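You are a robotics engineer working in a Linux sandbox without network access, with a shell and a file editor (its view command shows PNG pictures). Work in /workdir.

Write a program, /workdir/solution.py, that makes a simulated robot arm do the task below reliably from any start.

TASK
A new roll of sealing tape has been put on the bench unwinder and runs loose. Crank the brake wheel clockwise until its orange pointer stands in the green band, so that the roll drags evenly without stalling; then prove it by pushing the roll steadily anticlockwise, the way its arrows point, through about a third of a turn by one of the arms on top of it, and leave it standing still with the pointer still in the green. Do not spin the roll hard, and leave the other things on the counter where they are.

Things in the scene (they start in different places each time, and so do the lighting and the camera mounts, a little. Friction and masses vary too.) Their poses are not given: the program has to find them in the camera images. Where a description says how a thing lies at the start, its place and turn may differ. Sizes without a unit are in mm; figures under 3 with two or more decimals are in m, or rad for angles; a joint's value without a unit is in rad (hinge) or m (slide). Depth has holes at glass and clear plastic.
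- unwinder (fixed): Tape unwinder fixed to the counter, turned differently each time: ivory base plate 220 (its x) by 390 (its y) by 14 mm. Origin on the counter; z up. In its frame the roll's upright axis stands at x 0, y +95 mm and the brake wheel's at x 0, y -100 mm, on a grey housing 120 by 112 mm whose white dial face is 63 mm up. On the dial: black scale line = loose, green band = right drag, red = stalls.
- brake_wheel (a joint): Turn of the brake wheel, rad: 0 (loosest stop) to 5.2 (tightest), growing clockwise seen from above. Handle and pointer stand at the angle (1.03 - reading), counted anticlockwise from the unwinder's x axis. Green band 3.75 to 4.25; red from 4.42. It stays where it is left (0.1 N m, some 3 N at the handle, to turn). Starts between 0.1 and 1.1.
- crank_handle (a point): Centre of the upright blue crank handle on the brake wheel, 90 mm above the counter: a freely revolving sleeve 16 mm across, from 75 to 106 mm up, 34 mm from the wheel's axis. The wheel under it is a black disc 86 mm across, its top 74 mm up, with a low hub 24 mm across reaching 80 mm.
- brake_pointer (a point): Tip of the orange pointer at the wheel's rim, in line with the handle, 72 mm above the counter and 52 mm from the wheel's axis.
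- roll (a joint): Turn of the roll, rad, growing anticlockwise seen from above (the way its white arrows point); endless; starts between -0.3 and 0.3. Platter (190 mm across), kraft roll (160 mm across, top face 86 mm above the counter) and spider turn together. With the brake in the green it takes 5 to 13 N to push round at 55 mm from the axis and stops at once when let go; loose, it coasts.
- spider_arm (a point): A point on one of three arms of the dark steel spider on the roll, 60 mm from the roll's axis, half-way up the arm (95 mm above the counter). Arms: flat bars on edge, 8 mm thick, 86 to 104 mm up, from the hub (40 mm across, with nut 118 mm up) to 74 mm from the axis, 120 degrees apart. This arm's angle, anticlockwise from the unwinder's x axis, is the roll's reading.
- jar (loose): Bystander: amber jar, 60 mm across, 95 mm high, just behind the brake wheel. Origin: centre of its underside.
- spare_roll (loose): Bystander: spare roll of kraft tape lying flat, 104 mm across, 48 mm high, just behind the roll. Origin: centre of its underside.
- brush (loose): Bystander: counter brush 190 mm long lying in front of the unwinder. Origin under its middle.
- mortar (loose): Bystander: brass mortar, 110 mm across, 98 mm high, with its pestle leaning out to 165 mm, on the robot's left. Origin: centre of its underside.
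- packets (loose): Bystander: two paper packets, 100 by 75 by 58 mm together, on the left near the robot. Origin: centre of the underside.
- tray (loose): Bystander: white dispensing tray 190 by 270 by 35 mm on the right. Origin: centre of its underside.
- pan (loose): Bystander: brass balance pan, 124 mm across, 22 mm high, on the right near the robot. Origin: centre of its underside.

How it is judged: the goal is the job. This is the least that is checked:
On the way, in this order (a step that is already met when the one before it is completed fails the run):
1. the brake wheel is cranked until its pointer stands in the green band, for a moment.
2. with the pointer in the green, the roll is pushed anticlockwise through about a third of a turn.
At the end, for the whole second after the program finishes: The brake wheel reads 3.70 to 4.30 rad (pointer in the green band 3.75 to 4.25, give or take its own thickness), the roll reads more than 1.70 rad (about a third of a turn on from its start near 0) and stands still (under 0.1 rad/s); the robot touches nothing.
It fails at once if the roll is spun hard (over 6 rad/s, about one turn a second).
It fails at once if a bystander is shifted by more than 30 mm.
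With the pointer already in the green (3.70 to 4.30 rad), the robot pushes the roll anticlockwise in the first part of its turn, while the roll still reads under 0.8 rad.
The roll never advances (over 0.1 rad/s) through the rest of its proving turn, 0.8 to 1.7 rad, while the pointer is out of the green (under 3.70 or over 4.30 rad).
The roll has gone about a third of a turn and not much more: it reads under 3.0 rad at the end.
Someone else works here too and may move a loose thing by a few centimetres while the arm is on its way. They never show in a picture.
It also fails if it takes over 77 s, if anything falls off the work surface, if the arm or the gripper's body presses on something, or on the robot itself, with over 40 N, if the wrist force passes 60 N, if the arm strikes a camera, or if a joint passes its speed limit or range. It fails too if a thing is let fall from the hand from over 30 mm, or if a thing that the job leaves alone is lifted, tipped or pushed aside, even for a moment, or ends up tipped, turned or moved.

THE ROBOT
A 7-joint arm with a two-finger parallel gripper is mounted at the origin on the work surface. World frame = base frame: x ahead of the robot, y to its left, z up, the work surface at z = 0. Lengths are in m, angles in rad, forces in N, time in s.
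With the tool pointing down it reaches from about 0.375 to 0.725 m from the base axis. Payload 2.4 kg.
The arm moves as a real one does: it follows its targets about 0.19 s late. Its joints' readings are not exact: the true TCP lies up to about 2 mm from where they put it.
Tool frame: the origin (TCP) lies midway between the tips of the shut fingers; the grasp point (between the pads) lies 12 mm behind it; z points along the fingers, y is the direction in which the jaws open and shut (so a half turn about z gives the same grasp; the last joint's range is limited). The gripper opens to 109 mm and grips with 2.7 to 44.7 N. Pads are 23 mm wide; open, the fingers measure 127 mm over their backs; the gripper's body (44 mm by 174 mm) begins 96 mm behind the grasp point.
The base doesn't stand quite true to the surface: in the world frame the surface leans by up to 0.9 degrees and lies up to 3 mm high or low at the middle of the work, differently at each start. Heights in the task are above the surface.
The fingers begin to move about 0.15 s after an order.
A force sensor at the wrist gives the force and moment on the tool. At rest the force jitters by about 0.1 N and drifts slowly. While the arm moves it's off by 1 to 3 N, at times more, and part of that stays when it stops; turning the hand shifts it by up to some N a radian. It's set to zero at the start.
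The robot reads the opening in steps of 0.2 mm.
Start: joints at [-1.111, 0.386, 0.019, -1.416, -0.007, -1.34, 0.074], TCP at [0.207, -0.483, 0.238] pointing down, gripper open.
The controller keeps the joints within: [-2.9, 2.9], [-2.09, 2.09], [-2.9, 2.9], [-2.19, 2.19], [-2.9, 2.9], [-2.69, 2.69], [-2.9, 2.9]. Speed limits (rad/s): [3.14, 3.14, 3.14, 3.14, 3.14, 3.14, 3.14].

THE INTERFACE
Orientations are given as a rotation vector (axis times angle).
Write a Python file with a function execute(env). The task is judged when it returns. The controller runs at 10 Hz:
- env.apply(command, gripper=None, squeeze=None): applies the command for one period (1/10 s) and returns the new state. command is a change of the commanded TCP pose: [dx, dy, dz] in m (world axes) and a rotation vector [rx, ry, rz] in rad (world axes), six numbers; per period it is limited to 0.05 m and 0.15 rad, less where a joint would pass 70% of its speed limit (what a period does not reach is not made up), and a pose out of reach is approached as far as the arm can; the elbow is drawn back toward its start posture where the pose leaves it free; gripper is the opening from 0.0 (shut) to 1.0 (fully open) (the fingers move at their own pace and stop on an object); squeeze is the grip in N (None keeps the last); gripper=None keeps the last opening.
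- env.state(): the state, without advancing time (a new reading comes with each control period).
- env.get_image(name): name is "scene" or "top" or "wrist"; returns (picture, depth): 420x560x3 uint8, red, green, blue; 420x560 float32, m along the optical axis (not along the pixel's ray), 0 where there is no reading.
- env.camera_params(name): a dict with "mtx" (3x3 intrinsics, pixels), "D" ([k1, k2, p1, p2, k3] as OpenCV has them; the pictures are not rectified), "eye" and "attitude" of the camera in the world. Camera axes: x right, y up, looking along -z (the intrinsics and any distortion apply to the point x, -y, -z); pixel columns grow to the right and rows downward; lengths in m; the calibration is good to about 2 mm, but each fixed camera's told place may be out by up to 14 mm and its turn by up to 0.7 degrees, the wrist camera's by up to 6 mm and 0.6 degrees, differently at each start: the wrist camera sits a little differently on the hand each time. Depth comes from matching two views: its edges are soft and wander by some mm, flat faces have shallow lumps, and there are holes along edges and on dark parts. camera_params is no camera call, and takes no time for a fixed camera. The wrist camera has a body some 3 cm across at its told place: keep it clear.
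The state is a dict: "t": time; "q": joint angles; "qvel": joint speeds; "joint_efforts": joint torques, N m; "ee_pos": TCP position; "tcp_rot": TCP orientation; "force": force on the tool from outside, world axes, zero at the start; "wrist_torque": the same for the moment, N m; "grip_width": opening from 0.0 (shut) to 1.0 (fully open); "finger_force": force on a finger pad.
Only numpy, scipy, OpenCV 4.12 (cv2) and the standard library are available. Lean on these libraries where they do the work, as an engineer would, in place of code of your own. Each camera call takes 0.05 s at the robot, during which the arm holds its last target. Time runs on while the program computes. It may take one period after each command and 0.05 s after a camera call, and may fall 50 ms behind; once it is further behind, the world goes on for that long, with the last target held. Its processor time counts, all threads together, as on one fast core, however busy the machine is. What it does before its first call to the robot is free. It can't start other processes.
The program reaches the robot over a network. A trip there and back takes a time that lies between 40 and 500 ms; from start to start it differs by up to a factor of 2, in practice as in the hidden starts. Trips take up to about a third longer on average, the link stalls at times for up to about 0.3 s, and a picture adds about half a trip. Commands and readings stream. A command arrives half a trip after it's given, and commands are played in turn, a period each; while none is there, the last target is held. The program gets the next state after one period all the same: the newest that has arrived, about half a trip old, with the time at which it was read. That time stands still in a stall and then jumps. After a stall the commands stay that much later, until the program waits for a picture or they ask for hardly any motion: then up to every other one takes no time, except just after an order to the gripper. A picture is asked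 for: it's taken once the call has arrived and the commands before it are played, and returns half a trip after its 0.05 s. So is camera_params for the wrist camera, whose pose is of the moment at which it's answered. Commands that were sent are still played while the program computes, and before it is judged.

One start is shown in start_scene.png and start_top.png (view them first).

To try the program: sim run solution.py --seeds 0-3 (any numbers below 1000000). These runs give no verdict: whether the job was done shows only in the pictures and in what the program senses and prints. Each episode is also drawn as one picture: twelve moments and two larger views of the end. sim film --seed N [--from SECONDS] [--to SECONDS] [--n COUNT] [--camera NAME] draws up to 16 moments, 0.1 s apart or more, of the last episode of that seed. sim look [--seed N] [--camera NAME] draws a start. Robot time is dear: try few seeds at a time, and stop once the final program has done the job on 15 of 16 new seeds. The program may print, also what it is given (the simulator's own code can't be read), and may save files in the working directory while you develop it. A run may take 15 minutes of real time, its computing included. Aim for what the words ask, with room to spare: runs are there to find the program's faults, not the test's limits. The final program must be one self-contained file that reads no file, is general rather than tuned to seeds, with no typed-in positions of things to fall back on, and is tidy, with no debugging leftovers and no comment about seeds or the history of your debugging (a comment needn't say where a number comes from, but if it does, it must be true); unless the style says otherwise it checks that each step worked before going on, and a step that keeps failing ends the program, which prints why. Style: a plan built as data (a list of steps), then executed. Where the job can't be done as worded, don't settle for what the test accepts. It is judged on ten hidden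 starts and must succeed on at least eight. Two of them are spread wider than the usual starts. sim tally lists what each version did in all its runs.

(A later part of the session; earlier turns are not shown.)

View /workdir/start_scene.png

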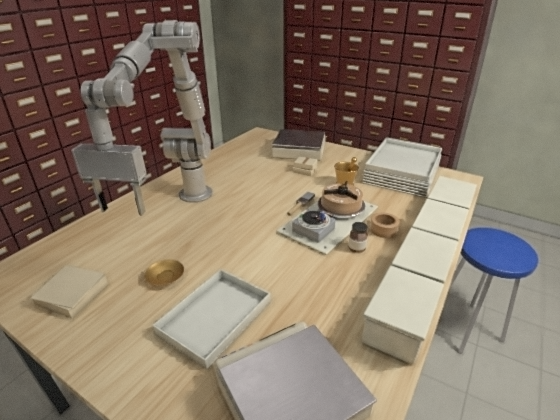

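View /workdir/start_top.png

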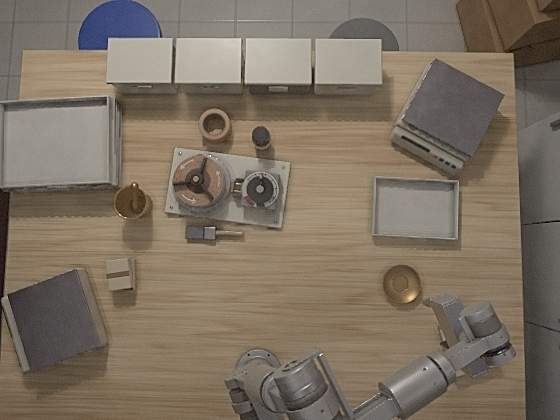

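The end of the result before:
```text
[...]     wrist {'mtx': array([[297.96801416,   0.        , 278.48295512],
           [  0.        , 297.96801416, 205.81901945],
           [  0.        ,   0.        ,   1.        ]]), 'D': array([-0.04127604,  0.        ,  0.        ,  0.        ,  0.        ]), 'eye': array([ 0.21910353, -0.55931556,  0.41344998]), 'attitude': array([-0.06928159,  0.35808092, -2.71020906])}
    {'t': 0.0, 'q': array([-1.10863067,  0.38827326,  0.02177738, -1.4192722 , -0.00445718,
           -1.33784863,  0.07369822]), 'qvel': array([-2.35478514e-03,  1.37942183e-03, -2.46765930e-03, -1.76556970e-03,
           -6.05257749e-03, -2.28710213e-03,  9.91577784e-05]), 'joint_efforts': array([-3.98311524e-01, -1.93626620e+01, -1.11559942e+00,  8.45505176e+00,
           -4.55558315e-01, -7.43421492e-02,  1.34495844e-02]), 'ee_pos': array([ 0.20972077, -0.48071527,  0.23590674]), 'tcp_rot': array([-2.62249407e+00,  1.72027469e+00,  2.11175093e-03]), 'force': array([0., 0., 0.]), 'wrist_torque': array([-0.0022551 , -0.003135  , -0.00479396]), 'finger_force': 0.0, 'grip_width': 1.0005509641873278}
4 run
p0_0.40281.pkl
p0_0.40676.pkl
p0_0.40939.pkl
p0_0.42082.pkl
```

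```bash
cd /workdir; cat > a0.py <<'E'
import numpy as np, pickle, glob, cv2
from scipy.spatial.transform import Rotation as R
np.set_printoptions(precision=4,suppress=True)
out=[]
for f in sorted(glob.glob('data/p0*')):
    d=pickle.load(open(f,'rb'));s=d['s']
    T=R.from_rotvec(s['tcp_rot']);c=d['wrist'][1]
    print(T.as_matrix(),T.inv().apply(c['eye']-s['ee_pos']),(T.inv()*R.from_rotvec(c['attitude'])).as_matrix())
    (im,dep),c=d['top']
    v,u=np.mgrid[:420,:560]
    n=cv2.undistortPoints(np.stack([u,v],-1).reshape(-1,1,2).astype(float),c['mtx'],c['D']).reshape(420,560,2)
    P=np.stack([n[...,0],-n[...,1],-np.ones((420,560))],-1)*dep[...,None]
    P=P@R.from_rotvec(c['attitude']).as_matrix().T+c['eye']
    z=cv2.applyColorMap(np.clip((P[...,2]+.02)/.16*255,0,255).astype('u1'),cv2.COLORMAP_JET);z[dep==0]=0
    out.append(np.vstack([cv2.resize(x[100:290,150:370],None,fx=2.2,fy=2.2,interpolation=cv2.INTER_CUBIC) for x in (im[...,::-1],z)]))
cv2.imwrite('pics/m.png',np.hstack(out))
E
python3 a0.py
```

View /workdir/pics/m.png

```text
[[ 0.3983 -0.9172  0.0017]
 [-0.9172 -0.3983  0.0051]
 [-0.004  -0.0036 -1.    ]] [ 0.0751  0.0221 -0.1779] [[ 0.0004  0.9669  0.2551]
 [ 1.     -0.0004 -0.0001]
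 [ 0.      0.2551 -0.9669]]
[[ 0.3988 -0.917   0.0022]
 [-0.917  -0.3988  0.0035]
 [-0.0023 -0.0034 -1.    ]] [ 0.0751  0.022  -0.178 ] [[ 0.0004  0.9669  0.255 ]
 [ 1.     -0.0004  0.0001]
 [ 0.0001  0.255  -0.9669]]
[[ 0.3926 -0.9197  0.0025]
 [-0.9197 -0.3926  0.0032]
 [-0.0019 -0.0036 -1.    ]] [ 0.0751  0.022  -0.178 ] [[ 0.0004  0.9669  0.2551]
 [ 1.     -0.0004 -0.    ]
 [ 0.0001  0.2551 -0.9669]]
[[ 0.3965 -0.918   0.0016]
 [-0.918  -0.3965  0.0048]
 [-0.0038 -0.0033 -1.    ]] [ 0.0751  0.022  -0.1779] [[ 0.0004  0.9669  0.2551]
 [ 1.     -0.0004  0.    ]
 [ 0.0001  0.2551 -0.9669]]
```

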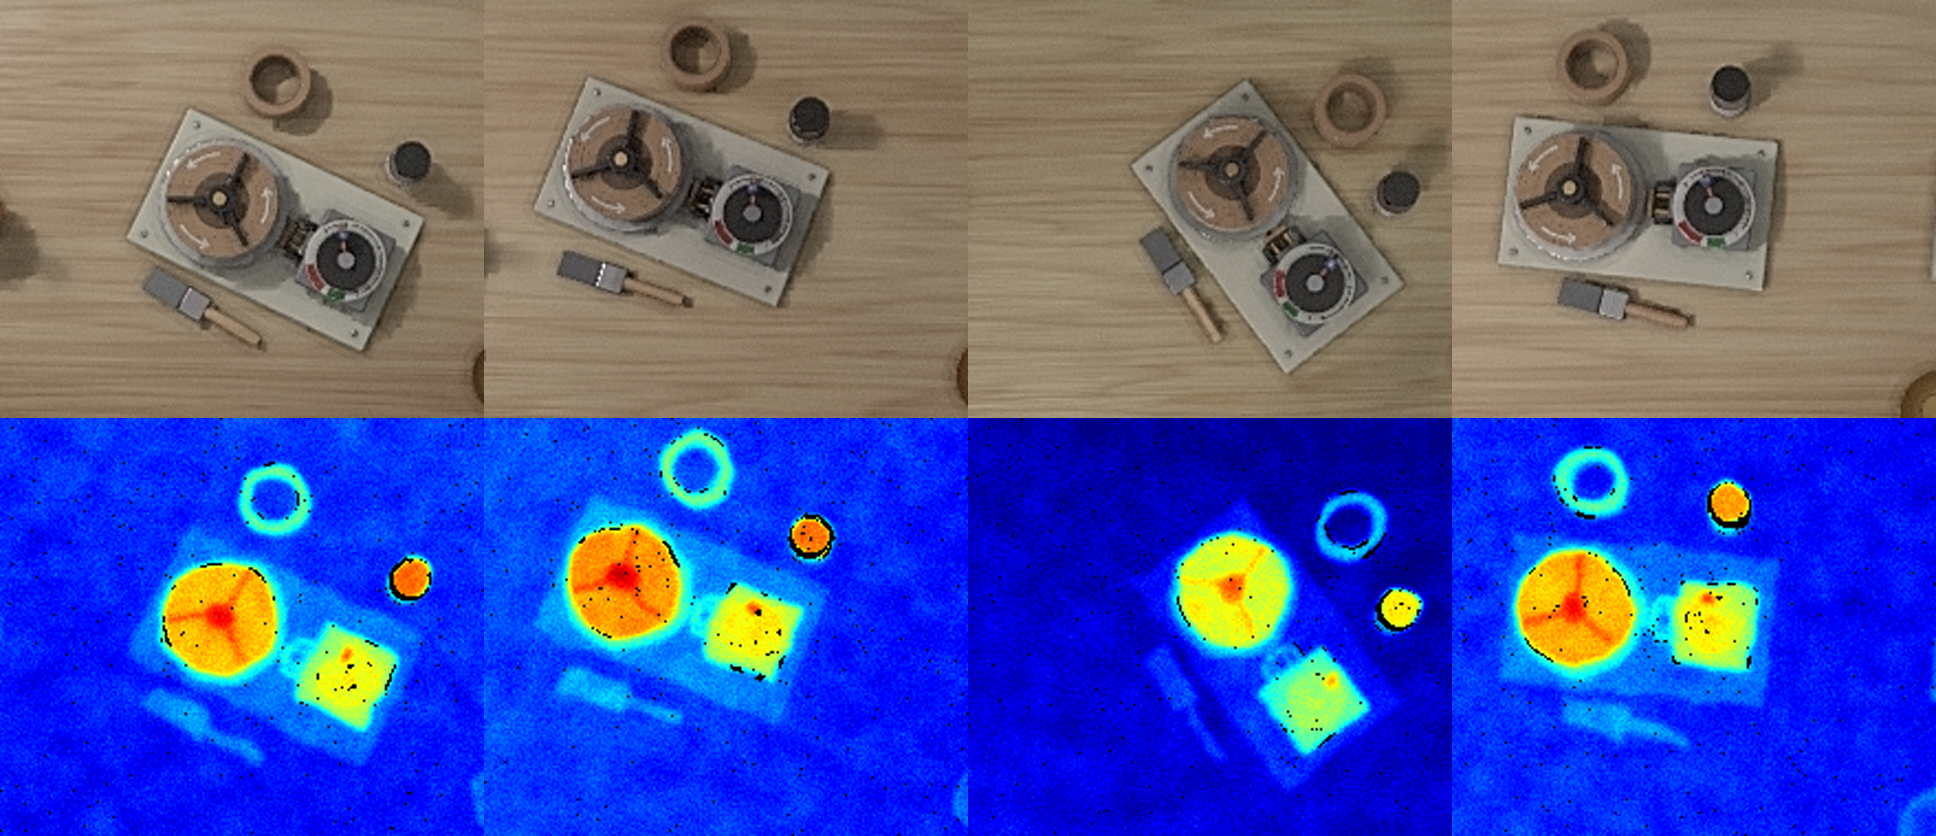

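```bash
cd /workdir; cat > base.py <<'E'
import cv2
import numpy as np
from scipy.spatial.transform import Rotation
def unit(a): return np.array([np.cos(a),np.sin(a)])
class View:
    def __init__(s,im,dep,c):
        s.rgb,s.depth,s.mtx,s.dist,s.eye=im,dep,c['mtx'],c['D'],c['eye']
        s.axes=Rotation.from_rotvec(c['attitude']).as_matrix()@np.diag([1,-1,-1.])
    def cloud(s,step=1):
        v,u=np.nonzero(s.depth[::step,::step]>0);v*=step;u*=step
        n=cv2.undistortPoints(np.c_[u,v].astype(float)[:,None],s.mtx,s.dist)[:,0]
        return (np.c_[n,np.ones(len(n))]*s.depth[v,u,None])@s.axes.T+s.eye
def counter(P):
    P=P[np.abs(P[:,2])<.04]
    h,e=np.histogram(P[:,2],40);pl=np.array([0,0,e[h.argmax()]])
    A=np.c_[P[:,:2],np.ones(len(P))]
    for tol in (.012,.008,.005,.005):
        k=np.abs(A@pl-P[:,2])<tol
        pl=np.linalg.lstsq(A[k],P[k,2],rcond=None)[0]
    return pl
def coarse(view):
    P=view.cloud();cell=.005;lo=np.array([.15,-.55]);n=np.array([160,220])
    ij=((P[:,:2]-lo)/cell).round().astype(int);k=((ij>=0)&(ij<n)).all(1);P=P[k];ij=ij[k]
    pl=counter(P);h=P[:,2]-P[:,:2]@pl[:2]-pl[2]
    H=np.zeros(n,'f4');np.maximum.at(H,tuple(ij.T),np.clip(h,0,.13))
    g=np.mgrid[-46:47,-46:47]*cell;best=(9,)
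    for yaw in np.radians(np.arange(-180,180,4)):
        x=g[0]*np.cos(yaw)+g[1]*np.sin(yaw);y=-g[0]*np.sin(yaw)+g[1]*np.cos(yaw)
        m=((abs(x)<.11)&(abs(y)<.195)).astype('f4');T=m*.014
        T[np.hypot(x,y-.095)<.083]=.088;T[(abs(x)<.06)&(abs(y+.1)<.056)]=.067
        r=cv2.matchTemplate(H,T,cv2.TM_SQDIFF,mask=m);v,_,l,_=cv2.minMaxLoc(r)
        v=np.sqrt(v/m.sum())
        if v<best[0]:best=(v,lo+(np.array(l[::-1])+46)*cell,yaw)
    return best,pl
E
cat base.py - > probe1.py <<'E'
import pickle
def down(y): return Rotation.from_euler('z',y)*Rotation.from_euler('x',np.pi)
def execute(env):
    s=env.state();C={'p':s['ee_pos'].copy(),'R':Rotation.from_rotvec(s['tcp_rot'])};log=[];shots=[]
    def go(p,y,T,g=None):
        p0,R0=C['p'],C['R'];w=(down(y)*R0.inv()).as_rotvec();n=int(T*10)
        for i in range(1,n+8):
            f=.5-.5*np.cos(np.pi*min(1,i/n));pp=p0+f*(p-p0);RR=Rotation.from_rotvec(w*f)*R0
            s=env.apply(np.r_[pp-C['p'],(RR*C['R'].inv()).as_rotvec()],g);C['p'],C['R']=pp,RR;log.append((pp,RR.as_rotvec(),s))
    def shot(n='wrist'):
        im,d=env.get_image(n);c=env.camera_params(n);s=env.state();shots.append((im,d,c,s))
        print(round(s['t'],2),((s['ee_pos']-C['p'])*1e3).round(1),(Rotation.from_rotvec(s['tcp_rot'])*C['R'].inv()).as_rotvec().round(4),s['force'].round(1),s['q'].round(2))
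        return View(im,d,c)
    (v,c,yaw),pl=coarse(shot('top'));print(v,c,yaw,pl)
    def look(c,y,z,T,g=None):
        go(np.r_[c-down(y).apply([.075,.022,0])[:2],z],y,T,g);shot()
    look(c,yaw,.18,3)
    w=c-.1*unit(yaw+np.pi/2)
    look(w,-1.4,.15,2)
    look(w,0,.15,2,.4)
    look(w,1.4,.15,2,0)
    shot('scene')
    pickle.dump((shots,log,c,yaw),open('data/p1_%.5f.pkl'%shots[0][2]['eye'][0],'wb'))
E
python3 -c "
from base import *
import pickle,glob,time
for f in sorted(glob.glob('data/p0*')):
    (im,d),c=pickle.load(open(f,'rb'))['top'];t=time.process_time();print(coarse(View(im,d,c)),time.process_time()-t)
" && sim run probe1.py --seeds 0-1; python3 -c "
import pickle,glob,cv2,numpy as np
cv2.imwrite('pics/m.png',np.vstack([np.hstack([s[0][...,::-1] for s in pickle.load(open(f,'rb'))[0][a:a+2]]) for f in sorted(glob.glob('data/p1*')) for a in (1,3)]))"
```

View /workdir/pics/m.png

```text
((np.float32(0.013866567), array([ 0.5 , -0.06]), np.float64(-0.4188790204786391)), array([ 0.01203965, -0.00376718, -0.00117578])) 0.6514370389999999
((np.float32(0.0149924), array([0.585, 0.04 ]), np.float64(-0.3490658503988659)), array([0.00614579, 0.01179794, 0.00406174])) 0.544697089
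((np.float32(0.013859704), array([ 0.515, -0.085]), np.float64(-0.9773843811168246)), array([-0.01658121,  0.00641085, -0.00103313])) 0.5474235420000002
((np.float32(0.014492698), array([0.57, 0.05]), np.float64(-0.13962634015954636)), array([-0.0035111 ,  0.00969697,  0.0059346 ])) 0.5465930910000001
seed 0: ran (15.37 s, 0.28 s of it while the program computed)
  peaks (forces smoothed over 0.04 s; joint_speed as a share of its limit): {'wrist_N': 0.68, 'joint_speed': 0.37}
  printed:
    0.18 [0. 0. 0.] [-0. -0.  0.] [0.1 0.1 0. ] [-1.11  0.39  0.02 -1.42 -0.   -1.34  0.08]
    0.014492698 [0.57 0.05] -0.13962634015954636 [-0.0035111   0.00969697  0.0059346 ]
    4.53 [-2.6 -2.6  1.2] [-0.004  -0.003  -0.0028] [-3.5 -1.  -0.1] [ 0.05  0.35  0.25 -1.64 -0.1  -1.16  0.47]
    7.6 [-2.2 -2.6  0.6] [-0.0044  0.0036 -0.0031] [ 0.8 -0.1 -0.1] [ 0.14  0.54 -0.05 -1.44  0.02 -1.17  1.5 ]
    10.72 [-2.7 -2.5  1.3] [-0.0034 -0.0037 -0.0026] [-3.8 -1.7 -0.1] [-0.07  0.35  0.11 -1.74 -0.05 -1.06  0.06]
    13.79 [-2.6 -2.5  1.2] [ 0.0031 -0.0037 -0.0028] [-3.4 -6.2 -0.1] [-0.3   0.44  0.19 -1.59 -0.09 -1.12 -1.48]
    14.02 [-2.6 -2.5  1.2] [ 0.0031 -0.0037 -0.0029] [-3.3 -6.2  0.1] [-0.3   0.44  0.19 -1.59 -0.09 -1.12 -1.48]
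seed 1: ran (15.42 s, 0.28 s of it while the program computed)
  peaks (forces smoothed over 0.04 s; joint_speed as a share of its limit): {'wrist_N': 0.48, 'joint_speed': 0.38}
  printed:
    0.18 [-0. -0.  0.] [-0. -0. -0.] [0.  0.1 0.1] [-1.11  0.39  0.02 -1.42 -0.   -1.34  0.08]
    0.013859704 [ 0.515 -0.085] -0.9773843811168246 [-0.01658121  0.00641085 -0.00103313]
    4.56 [-0.8 -1.1  1.2] [-0.0037  0.0024  0.0013] [ 0.2  0.4 -0.1] [-0.06  0.34  0.15 -1.65 -0.06 -1.16  1.08]
    7.65 [-0.8 -1.2  1.4] [-0.0025  0.003   0.0007] [-0.4 -0.3  0.1] [-0.03  0.31 -0.04 -1.8   0.01 -1.04  1.32]
    10.73 [-0.9 -0.9  1.3] [-0.0036 -0.0019  0.0016] [ 1.   2.6 -0. ] [-0.23  0.16  0.01 -1.99 -0.   -0.98 -0.23]
    13.81 [-0.6 -1.   1.2] [ 0.0012 -0.0039  0.0014] [-1.7  4.6 -0.1] [-0.47  0.3   0.07 -1.81 -0.02 -1.03 -1.79]
    14.04 [-0.6 -1.   1.2] [ 0.0012 -0.0039  0.0013] [-1.6  4.6  0.2] [-0.46  0.3   0.07 -1.81 -0.02 -1.03 -1.79]
seed 0 drawn, picture: /workdir/pics/film_6_0.png
seed 1 drawn, picture: /workdir/pics/film_6_1.png
2 run
```

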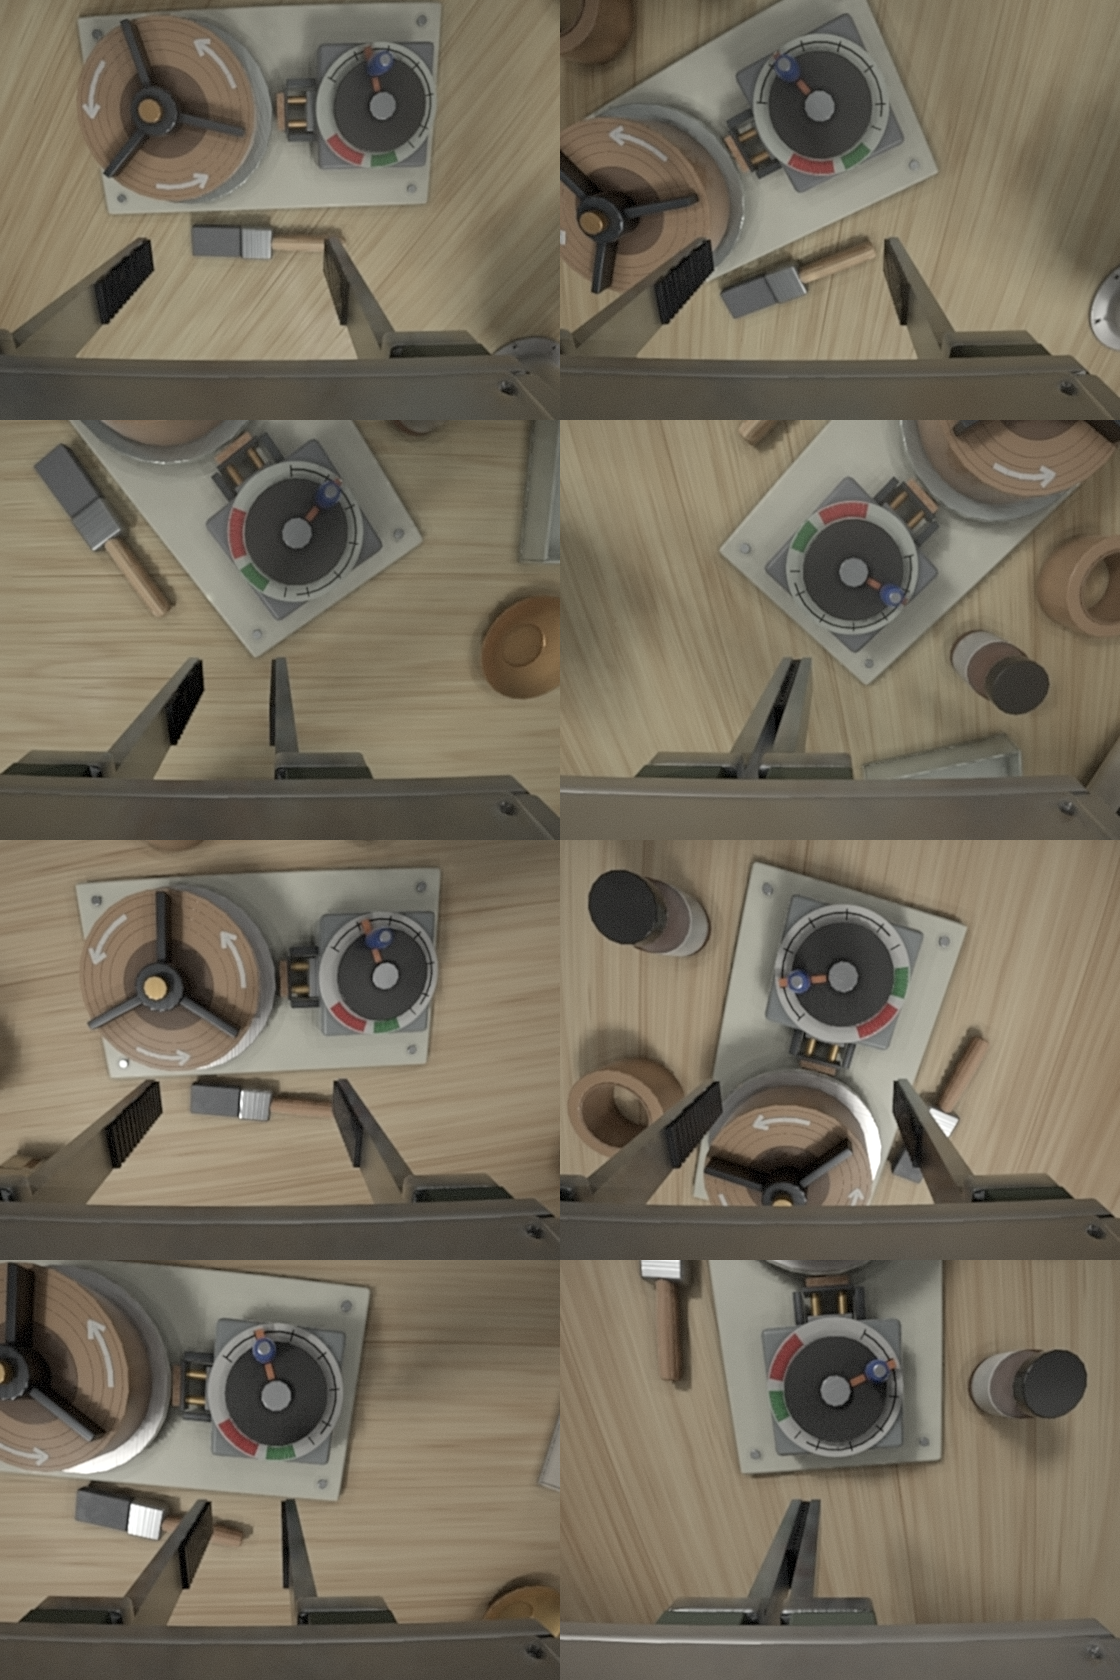

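```bash
cd /workdir; cat > a1.py <<'E'
from base import *
import pickle,glob
np.set_printoptions(precision=4,suppress=True)
def rect(v,c,z,half,res):
    g=np.arange(half,-half,-res);X,Y=np.meshgrid(g,g,indexing='ij')
    P=(np.stack([X+c[0],Y+c[1],X*0+z],-1)-v.eye)@v.axes
    n=P[...,:2]/P[...,2:];n=n*(1+v.dist[0]*(n**2).sum(-1,keepdims=True))
    uv=(n*v.mtx[0,0]+v.mtx[:2,2]).astype('f4')
    return cv2.remap(v.rgb,uv,None,cv2.INTER_CUBIC)[...,::-1]
rows=[]
for f in sorted(glob.glob('data/p1*')):
    shots,log,c,yaw=pickle.load(open(f,'rb'));w=c-.1*unit(yaw+np.pi/2);r=c+.095*unit(yaw+np.pi/2);row=[];row2=[]
    for i,(im,d,cp,s) in enumerate(shots[1:5]):
        v=View(im,d,cp);P=v.cloud();pl=counter(P);z0=pl@[*w,1]
        rw=np.linalg.norm(P[:,:2]-w,axis=1);rr=np.linalg.norm(P[:,:2]-r,axis=1)
        T=Rotation.from_rotvec(s['tcp_rot']);Q=T.inv().apply(P-s['ee_pos']);Q=Q[(abs(Q[:,0])<.03)&(Q[:,2]>-.03)&(Q[:,2]<.02)]
        print(pl,'z0',z0.round(4),'wheel',(np.median(P[(rw>.018)&(rw<.035),2])-.074).round(4),'roll',(np.median(P[(rr>.05)&(rr<.07),2])-.086).round(4),(pl@[*r,1]).round(4),'tip',np.percentile(Q[:,2],99).round(4))
        row.append(rect(v,w,z0+.074,.07,.00035))
        if i==0:row2.append(rect(v,r,z0+.104,.1,.0005))
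        else:
            Z=np.zeros(d.shape);Z[d>0]=P[:,2];z=cv2.applyColorMap(np.clip((Z+.02)/.22*255,0,255).astype('u1'),cv2.COLORMAP_JET);z[d==0]=0;row2.append(z[:400,60:460])
    rows+=[np.hstack([x[:400,:400] for x in row]),np.hstack([x[:400,:400] for x in row2])]
    for p,_,s in log[:40:2]:print(round(s['t'],2),(s['ee_pos']-p)*1e3,s['force'].round(1))
cv2.imwrite('pics/m.png',np.vstack(rows))
E
python3 a1.py
```

View /workdir/pics/m.png

```text
[-0.0113  0.0063  0.0071] z0 0.0013 wheel 0.0009 roll 0.0012 0.0002 tip 0.015
[-0.0101  0.0052  0.0071] z0 0.002 wheel 0.0015 roll 0.0007 0.0009 tip 0.0164
[-0.0142  0.0033  0.0089] z0 0.0023 wheel 0.0019 roll -0.0284 0.0003 tip 0.0162
[-0.0139 -0.0018  0.008 ] z0 0.0022 wheel 0.0016 roll -0.0 -0.0002 tip 0.0129
0.56 [-0.793  -1.2941  0.1892] [-0.1  0.1  0.2]
0.77 [ -6.9295 -11.5023   1.7171] [-0.1  0.1 -0.2]
0.96 [-16.2656 -27.0688   4.2262] [ 0.3 -0.1 -0.3]
1.16 [-25.0306 -41.5441   6.1564] [-1.  -0.7 -1. ]
1.36 [-33.1446 -55.1464   7.9325] [ 0.5 -0.2  0.4]
1.56 [-39.4544 -66.4107   9.36  ] [-0.5  0.1  0.1]
1.76 [-45.0576 -75.953   10.6047] [-1.  -0.3 -0. ]
1.96 [-48.183  -81.2143  11.3163] [ 0.1  0.1 -0.3]
2.16 [-49.8936 -82.3171  11.525 ] [ 1.2  1.1 -0.8]
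2.37 [-47.5618 -78.5489  11.0555] [0.9 0.7 0.7]
2.57 [-44.3769 -73.2137  11.8232] [ 0.3  0.8 -1. ]
2.77 [-40.8941 -62.7352   9.796 ] [-0.6  0.4  0.7]
2.96 [-35.2548 -52.682    8.6523] [-1.2 -0.2  0. ]
3.16 [-26.9957 -38.6203   6.9875] [ 1.  -0.1  0. ]
3.36 [-16.5712 -23.0887   5.0177] [-0.9  0.3 -0.3]
3.55 [-5.9405 -8.571   2.6451] [ 0.2  0.8 -0.5]
3.76 [-1.4535 -2.6219  1.4702] [ 0.6  0.4 -0.3]
3.97 [-1.0105 -1.5662  1.2898] [ 0.3  0.4 -0.3]
4.17 [-1.5639 -1.3806  1.2674] [ 0.2  0.4 -0.2]
4.77 [0.5314 0.251  1.9735] [ 0.3  0.6 -0.2]
[-0.002   0.0206  0.006 ] z0 0.0039 wheel 0.004 roll 0.0082 0.0078 tip 0.0137
[0.0072 0.0149 0.0014] z0 0.0047 wheel 0.0046 roll 0.007 0.0077 tip 0.0147
[-0.0031  0.0199  0.0075] z0 0.0048 wheel 0.0048 roll 0.0077 0.0085 tip 0.015
[-0.0087  0.0103  0.0106] z0 0.0053 wheel 0.0053 roll nan 0.007 tip 0.0083
0.56 [-0.7795 -1.5377  0.1771] [-0.2 -0.   0. ]
0.75 [ -7.0612 -13.7767   1.7399] [-0.2 -0.1  0.2]
0.96 [-19.9469 -34.3564   4.2383] [-1.1 -1.  -0. ]
1.16 [-28.3054 -51.3734   6.1831] [ 0.1 -0.1 -0.1]
1.36 [-35.0744 -66.4091   7.8927] [-0.5  1.6 -1. ]
1.56 [-41.0947 -79.0924   9.3403] [-1.6  0.5  0.3]
1.76 [-45.4845 -88.4766  10.3912] [-1.3  0.5 -1. ]
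1.96 [-48.1711 -94.0271  11.0058] [-0.1 -1.4 -0.2]
2.16 [-49.0234 -94.9837  11.1711] [-2.8 -0.  -0.6]
2.36 [-47.6818 -91.6336  10.9349] [-2.7  0.2 -0.5]
2.56 [-45.1068 -85.3625  11.2797] [-2.6 -0.4  0.9]
2.76 [-41.5551 -75.2502   9.5854] [-1.5  1.2 -1.4]
2.96 [-34.516  -61.7667   8.3414] [-3.2 -0.5  0.6]
3.16 [-26.7295 -45.4695   6.776 ] [-3.7 -0.9 -0.7]
3.36 [-17.8246 -27.1254   4.9645] [-3.4 -1.9 -0.5]
3.56 [ -7.9197 -10.1134   2.6836] [-3.  -1.8 -0.4]
3.75 [-3.4959 -4.1904  1.53  ] [-3.4 -1.1 -0.3]
3.96 [-2.6409 -3.1094  1.2833] [-3.5 -1.2 -0.1]
4.16 [-2.6255 -2.8189  1.246 ] [-3.5 -1.6 -0.1]
4.73 [-4.1634 -1.2529  1.9638] [-3.5 -1.3 -0.1]
numpy/_core/fromnumeric.py:3860: RuntimeWarning: Mean of empty slice.
  return _methods._mean(a, axis=axis, dtype=dtype,
numpy/_core/_methods.py:144: RuntimeWarning: invalid value encountered in scalar divide
  ret = ret.dtype.type(ret / rcount)
```

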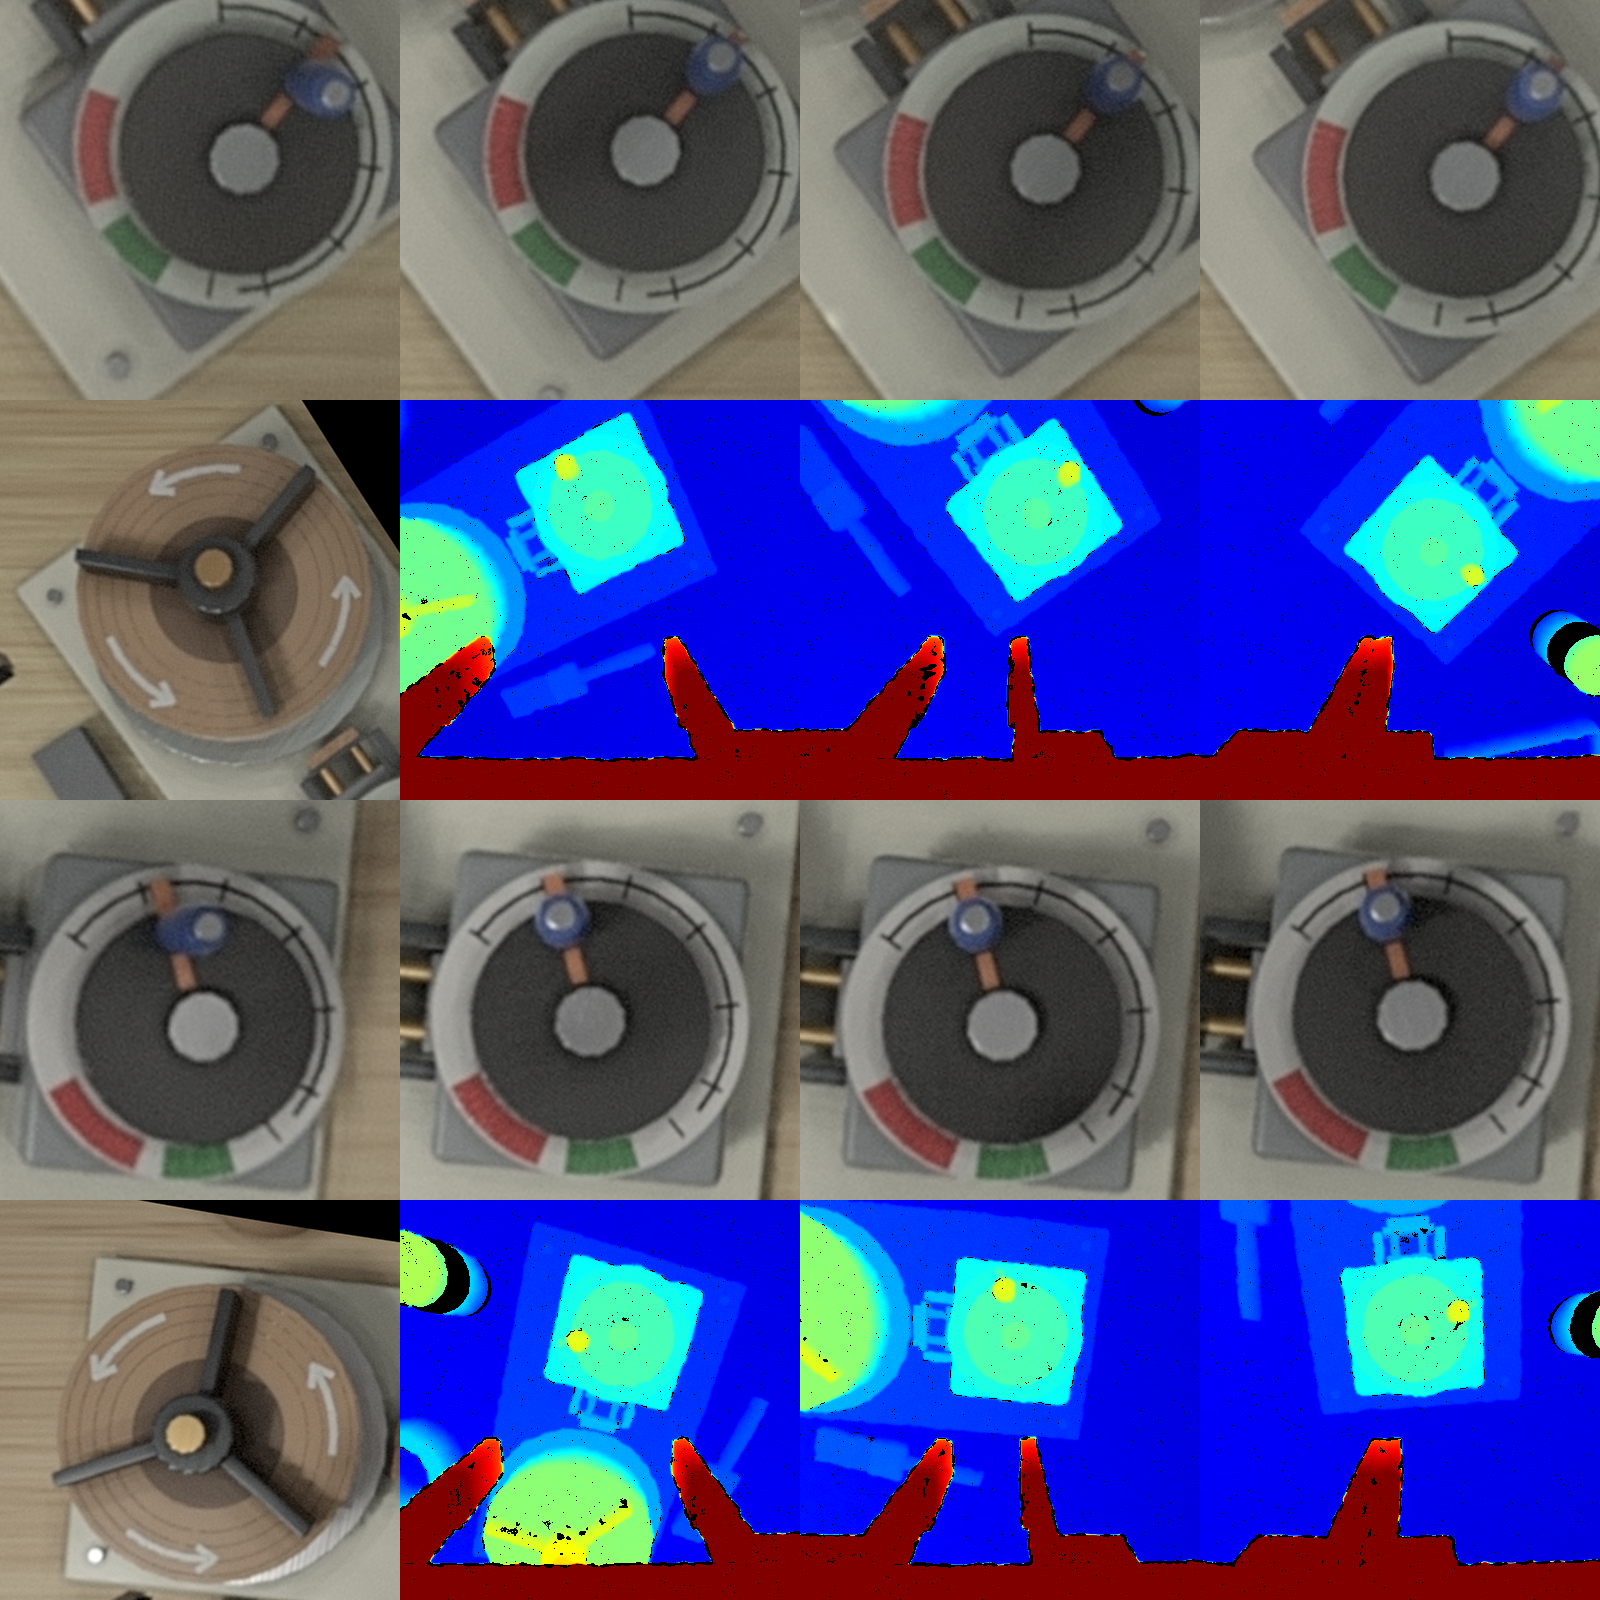

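```bash
cd /workdir; cat > a2.py <<'E'
from base import *
import pickle,glob
np.set_printoptions(precision=1,suppress=True,linewidth=200)
L=[]
for f in sorted(glob.glob('data/p0*')):
    d=pickle.load(open(f,'rb'));L.append((*d['wrist'][0],d['wrist'][1],d['s']))
for f in sorted(glob.glob('data/p1*')):L+=pickle.load(open(f,'rb'))[0][1:5]
out=[];crops=[]
for im,d,cp,s in L:
    v=View(im,d,cp);T=Rotation.from_rotvec(s['tcp_rot']);Q=T.inv().apply(v.cloud()-s['ee_pos'])*1e3;Q=Q[Q[:,2]<25]
    I=np.zeros((700,300,3),'u1')
    for sg,col in((1,(0,255,0)),(-1,(0,100,255))):
        q=Q[Q[:,1]*sg>0];I[np.clip((q[:,2]+150)*4,0,699).astype(int),np.clip((q[:,0]+30)*4,0,299).astype(int)]=col
    I[600]=80;I[168]=80;I[:,120]=80;I[:,166]=80;I[:,208]=80;out.append(I)
    b=Q[(Q[:,2]<-118)&(abs(Q[:,1]-20)<30)]
    print('body x',np.median(b[:,0]).round(1),'finger x',np.array([np.percentile(Q[abs(Q[:,2]-z)<5,0],85) for z in(-10,-30,-50,-70)]),'edge z',np.percentile(Q[(abs(Q[:,1])<20)&(Q[:,2]<-90),2],[90,95,97]))
    crops.append(cv2.resize(im[220:380,70:410,::-1],None,fx=2.6,fy=2.6,interpolation=cv2.INTER_CUBIC))
a=np.hstack(out[:4]+[out[7],out[11]]);b=np.vstack([np.hstack(crops[:2]),np.hstack(crops[2:4])])
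cv2.imwrite('pics/m.png',np.vstack([a[:,:b.shape[1]],b]))
E
python3 a2.py
```

View /workdir/pics/m.png

```text
body x 22.0 finger x [10.8 11.3 11.3 11.3] edge z [-120.9 -119.7 -119. ]
body x 17.4 finger x [6.9 6.7 7.  7.1] edge z [-117.5 -116.4 -115.7]
body x 19.5 finger x [8.7 8.6 8.7 8.8] edge z [-119.3 -118.3 -117.6]
body x 18.6 finger x [7.9 7.9 8.1 7.8] edge z [-120.  -119.  -118.2]
body x 19.5 finger x [8.4 8.6 8.8 8.7] edge z [-119.3 -118.3 -117.6]
body x 19.5 finger x [8.3 8.7 8.7 8.7] edge z [-119.3 -118.2 -117.6]
body x 19.5 finger x [9.  9.3 9.1 9. ] edge z [-119.3 -118.2 -117.6]
body x 19.5 finger x [8.8 9.  9.2 9.1] edge z [-105.6 -100.9  -95.2]
body x 18.6 finger x [7.7 7.7 8.  7.8] edge z [-120.  -118.9 -118. ]
body x 18.6 finger x [7.9 7.7 8.2 7.9] edge z [-120.  -118.9 -118. ]
body x 18.6 finger x [8.3 8.3 8.  8.5] edge z [-119.8 -118.6 -117.2]
body x 18.6 finger x [8.5 8.6 8.4 8.3] edge z [-106.   -99.3  -94. ]
```

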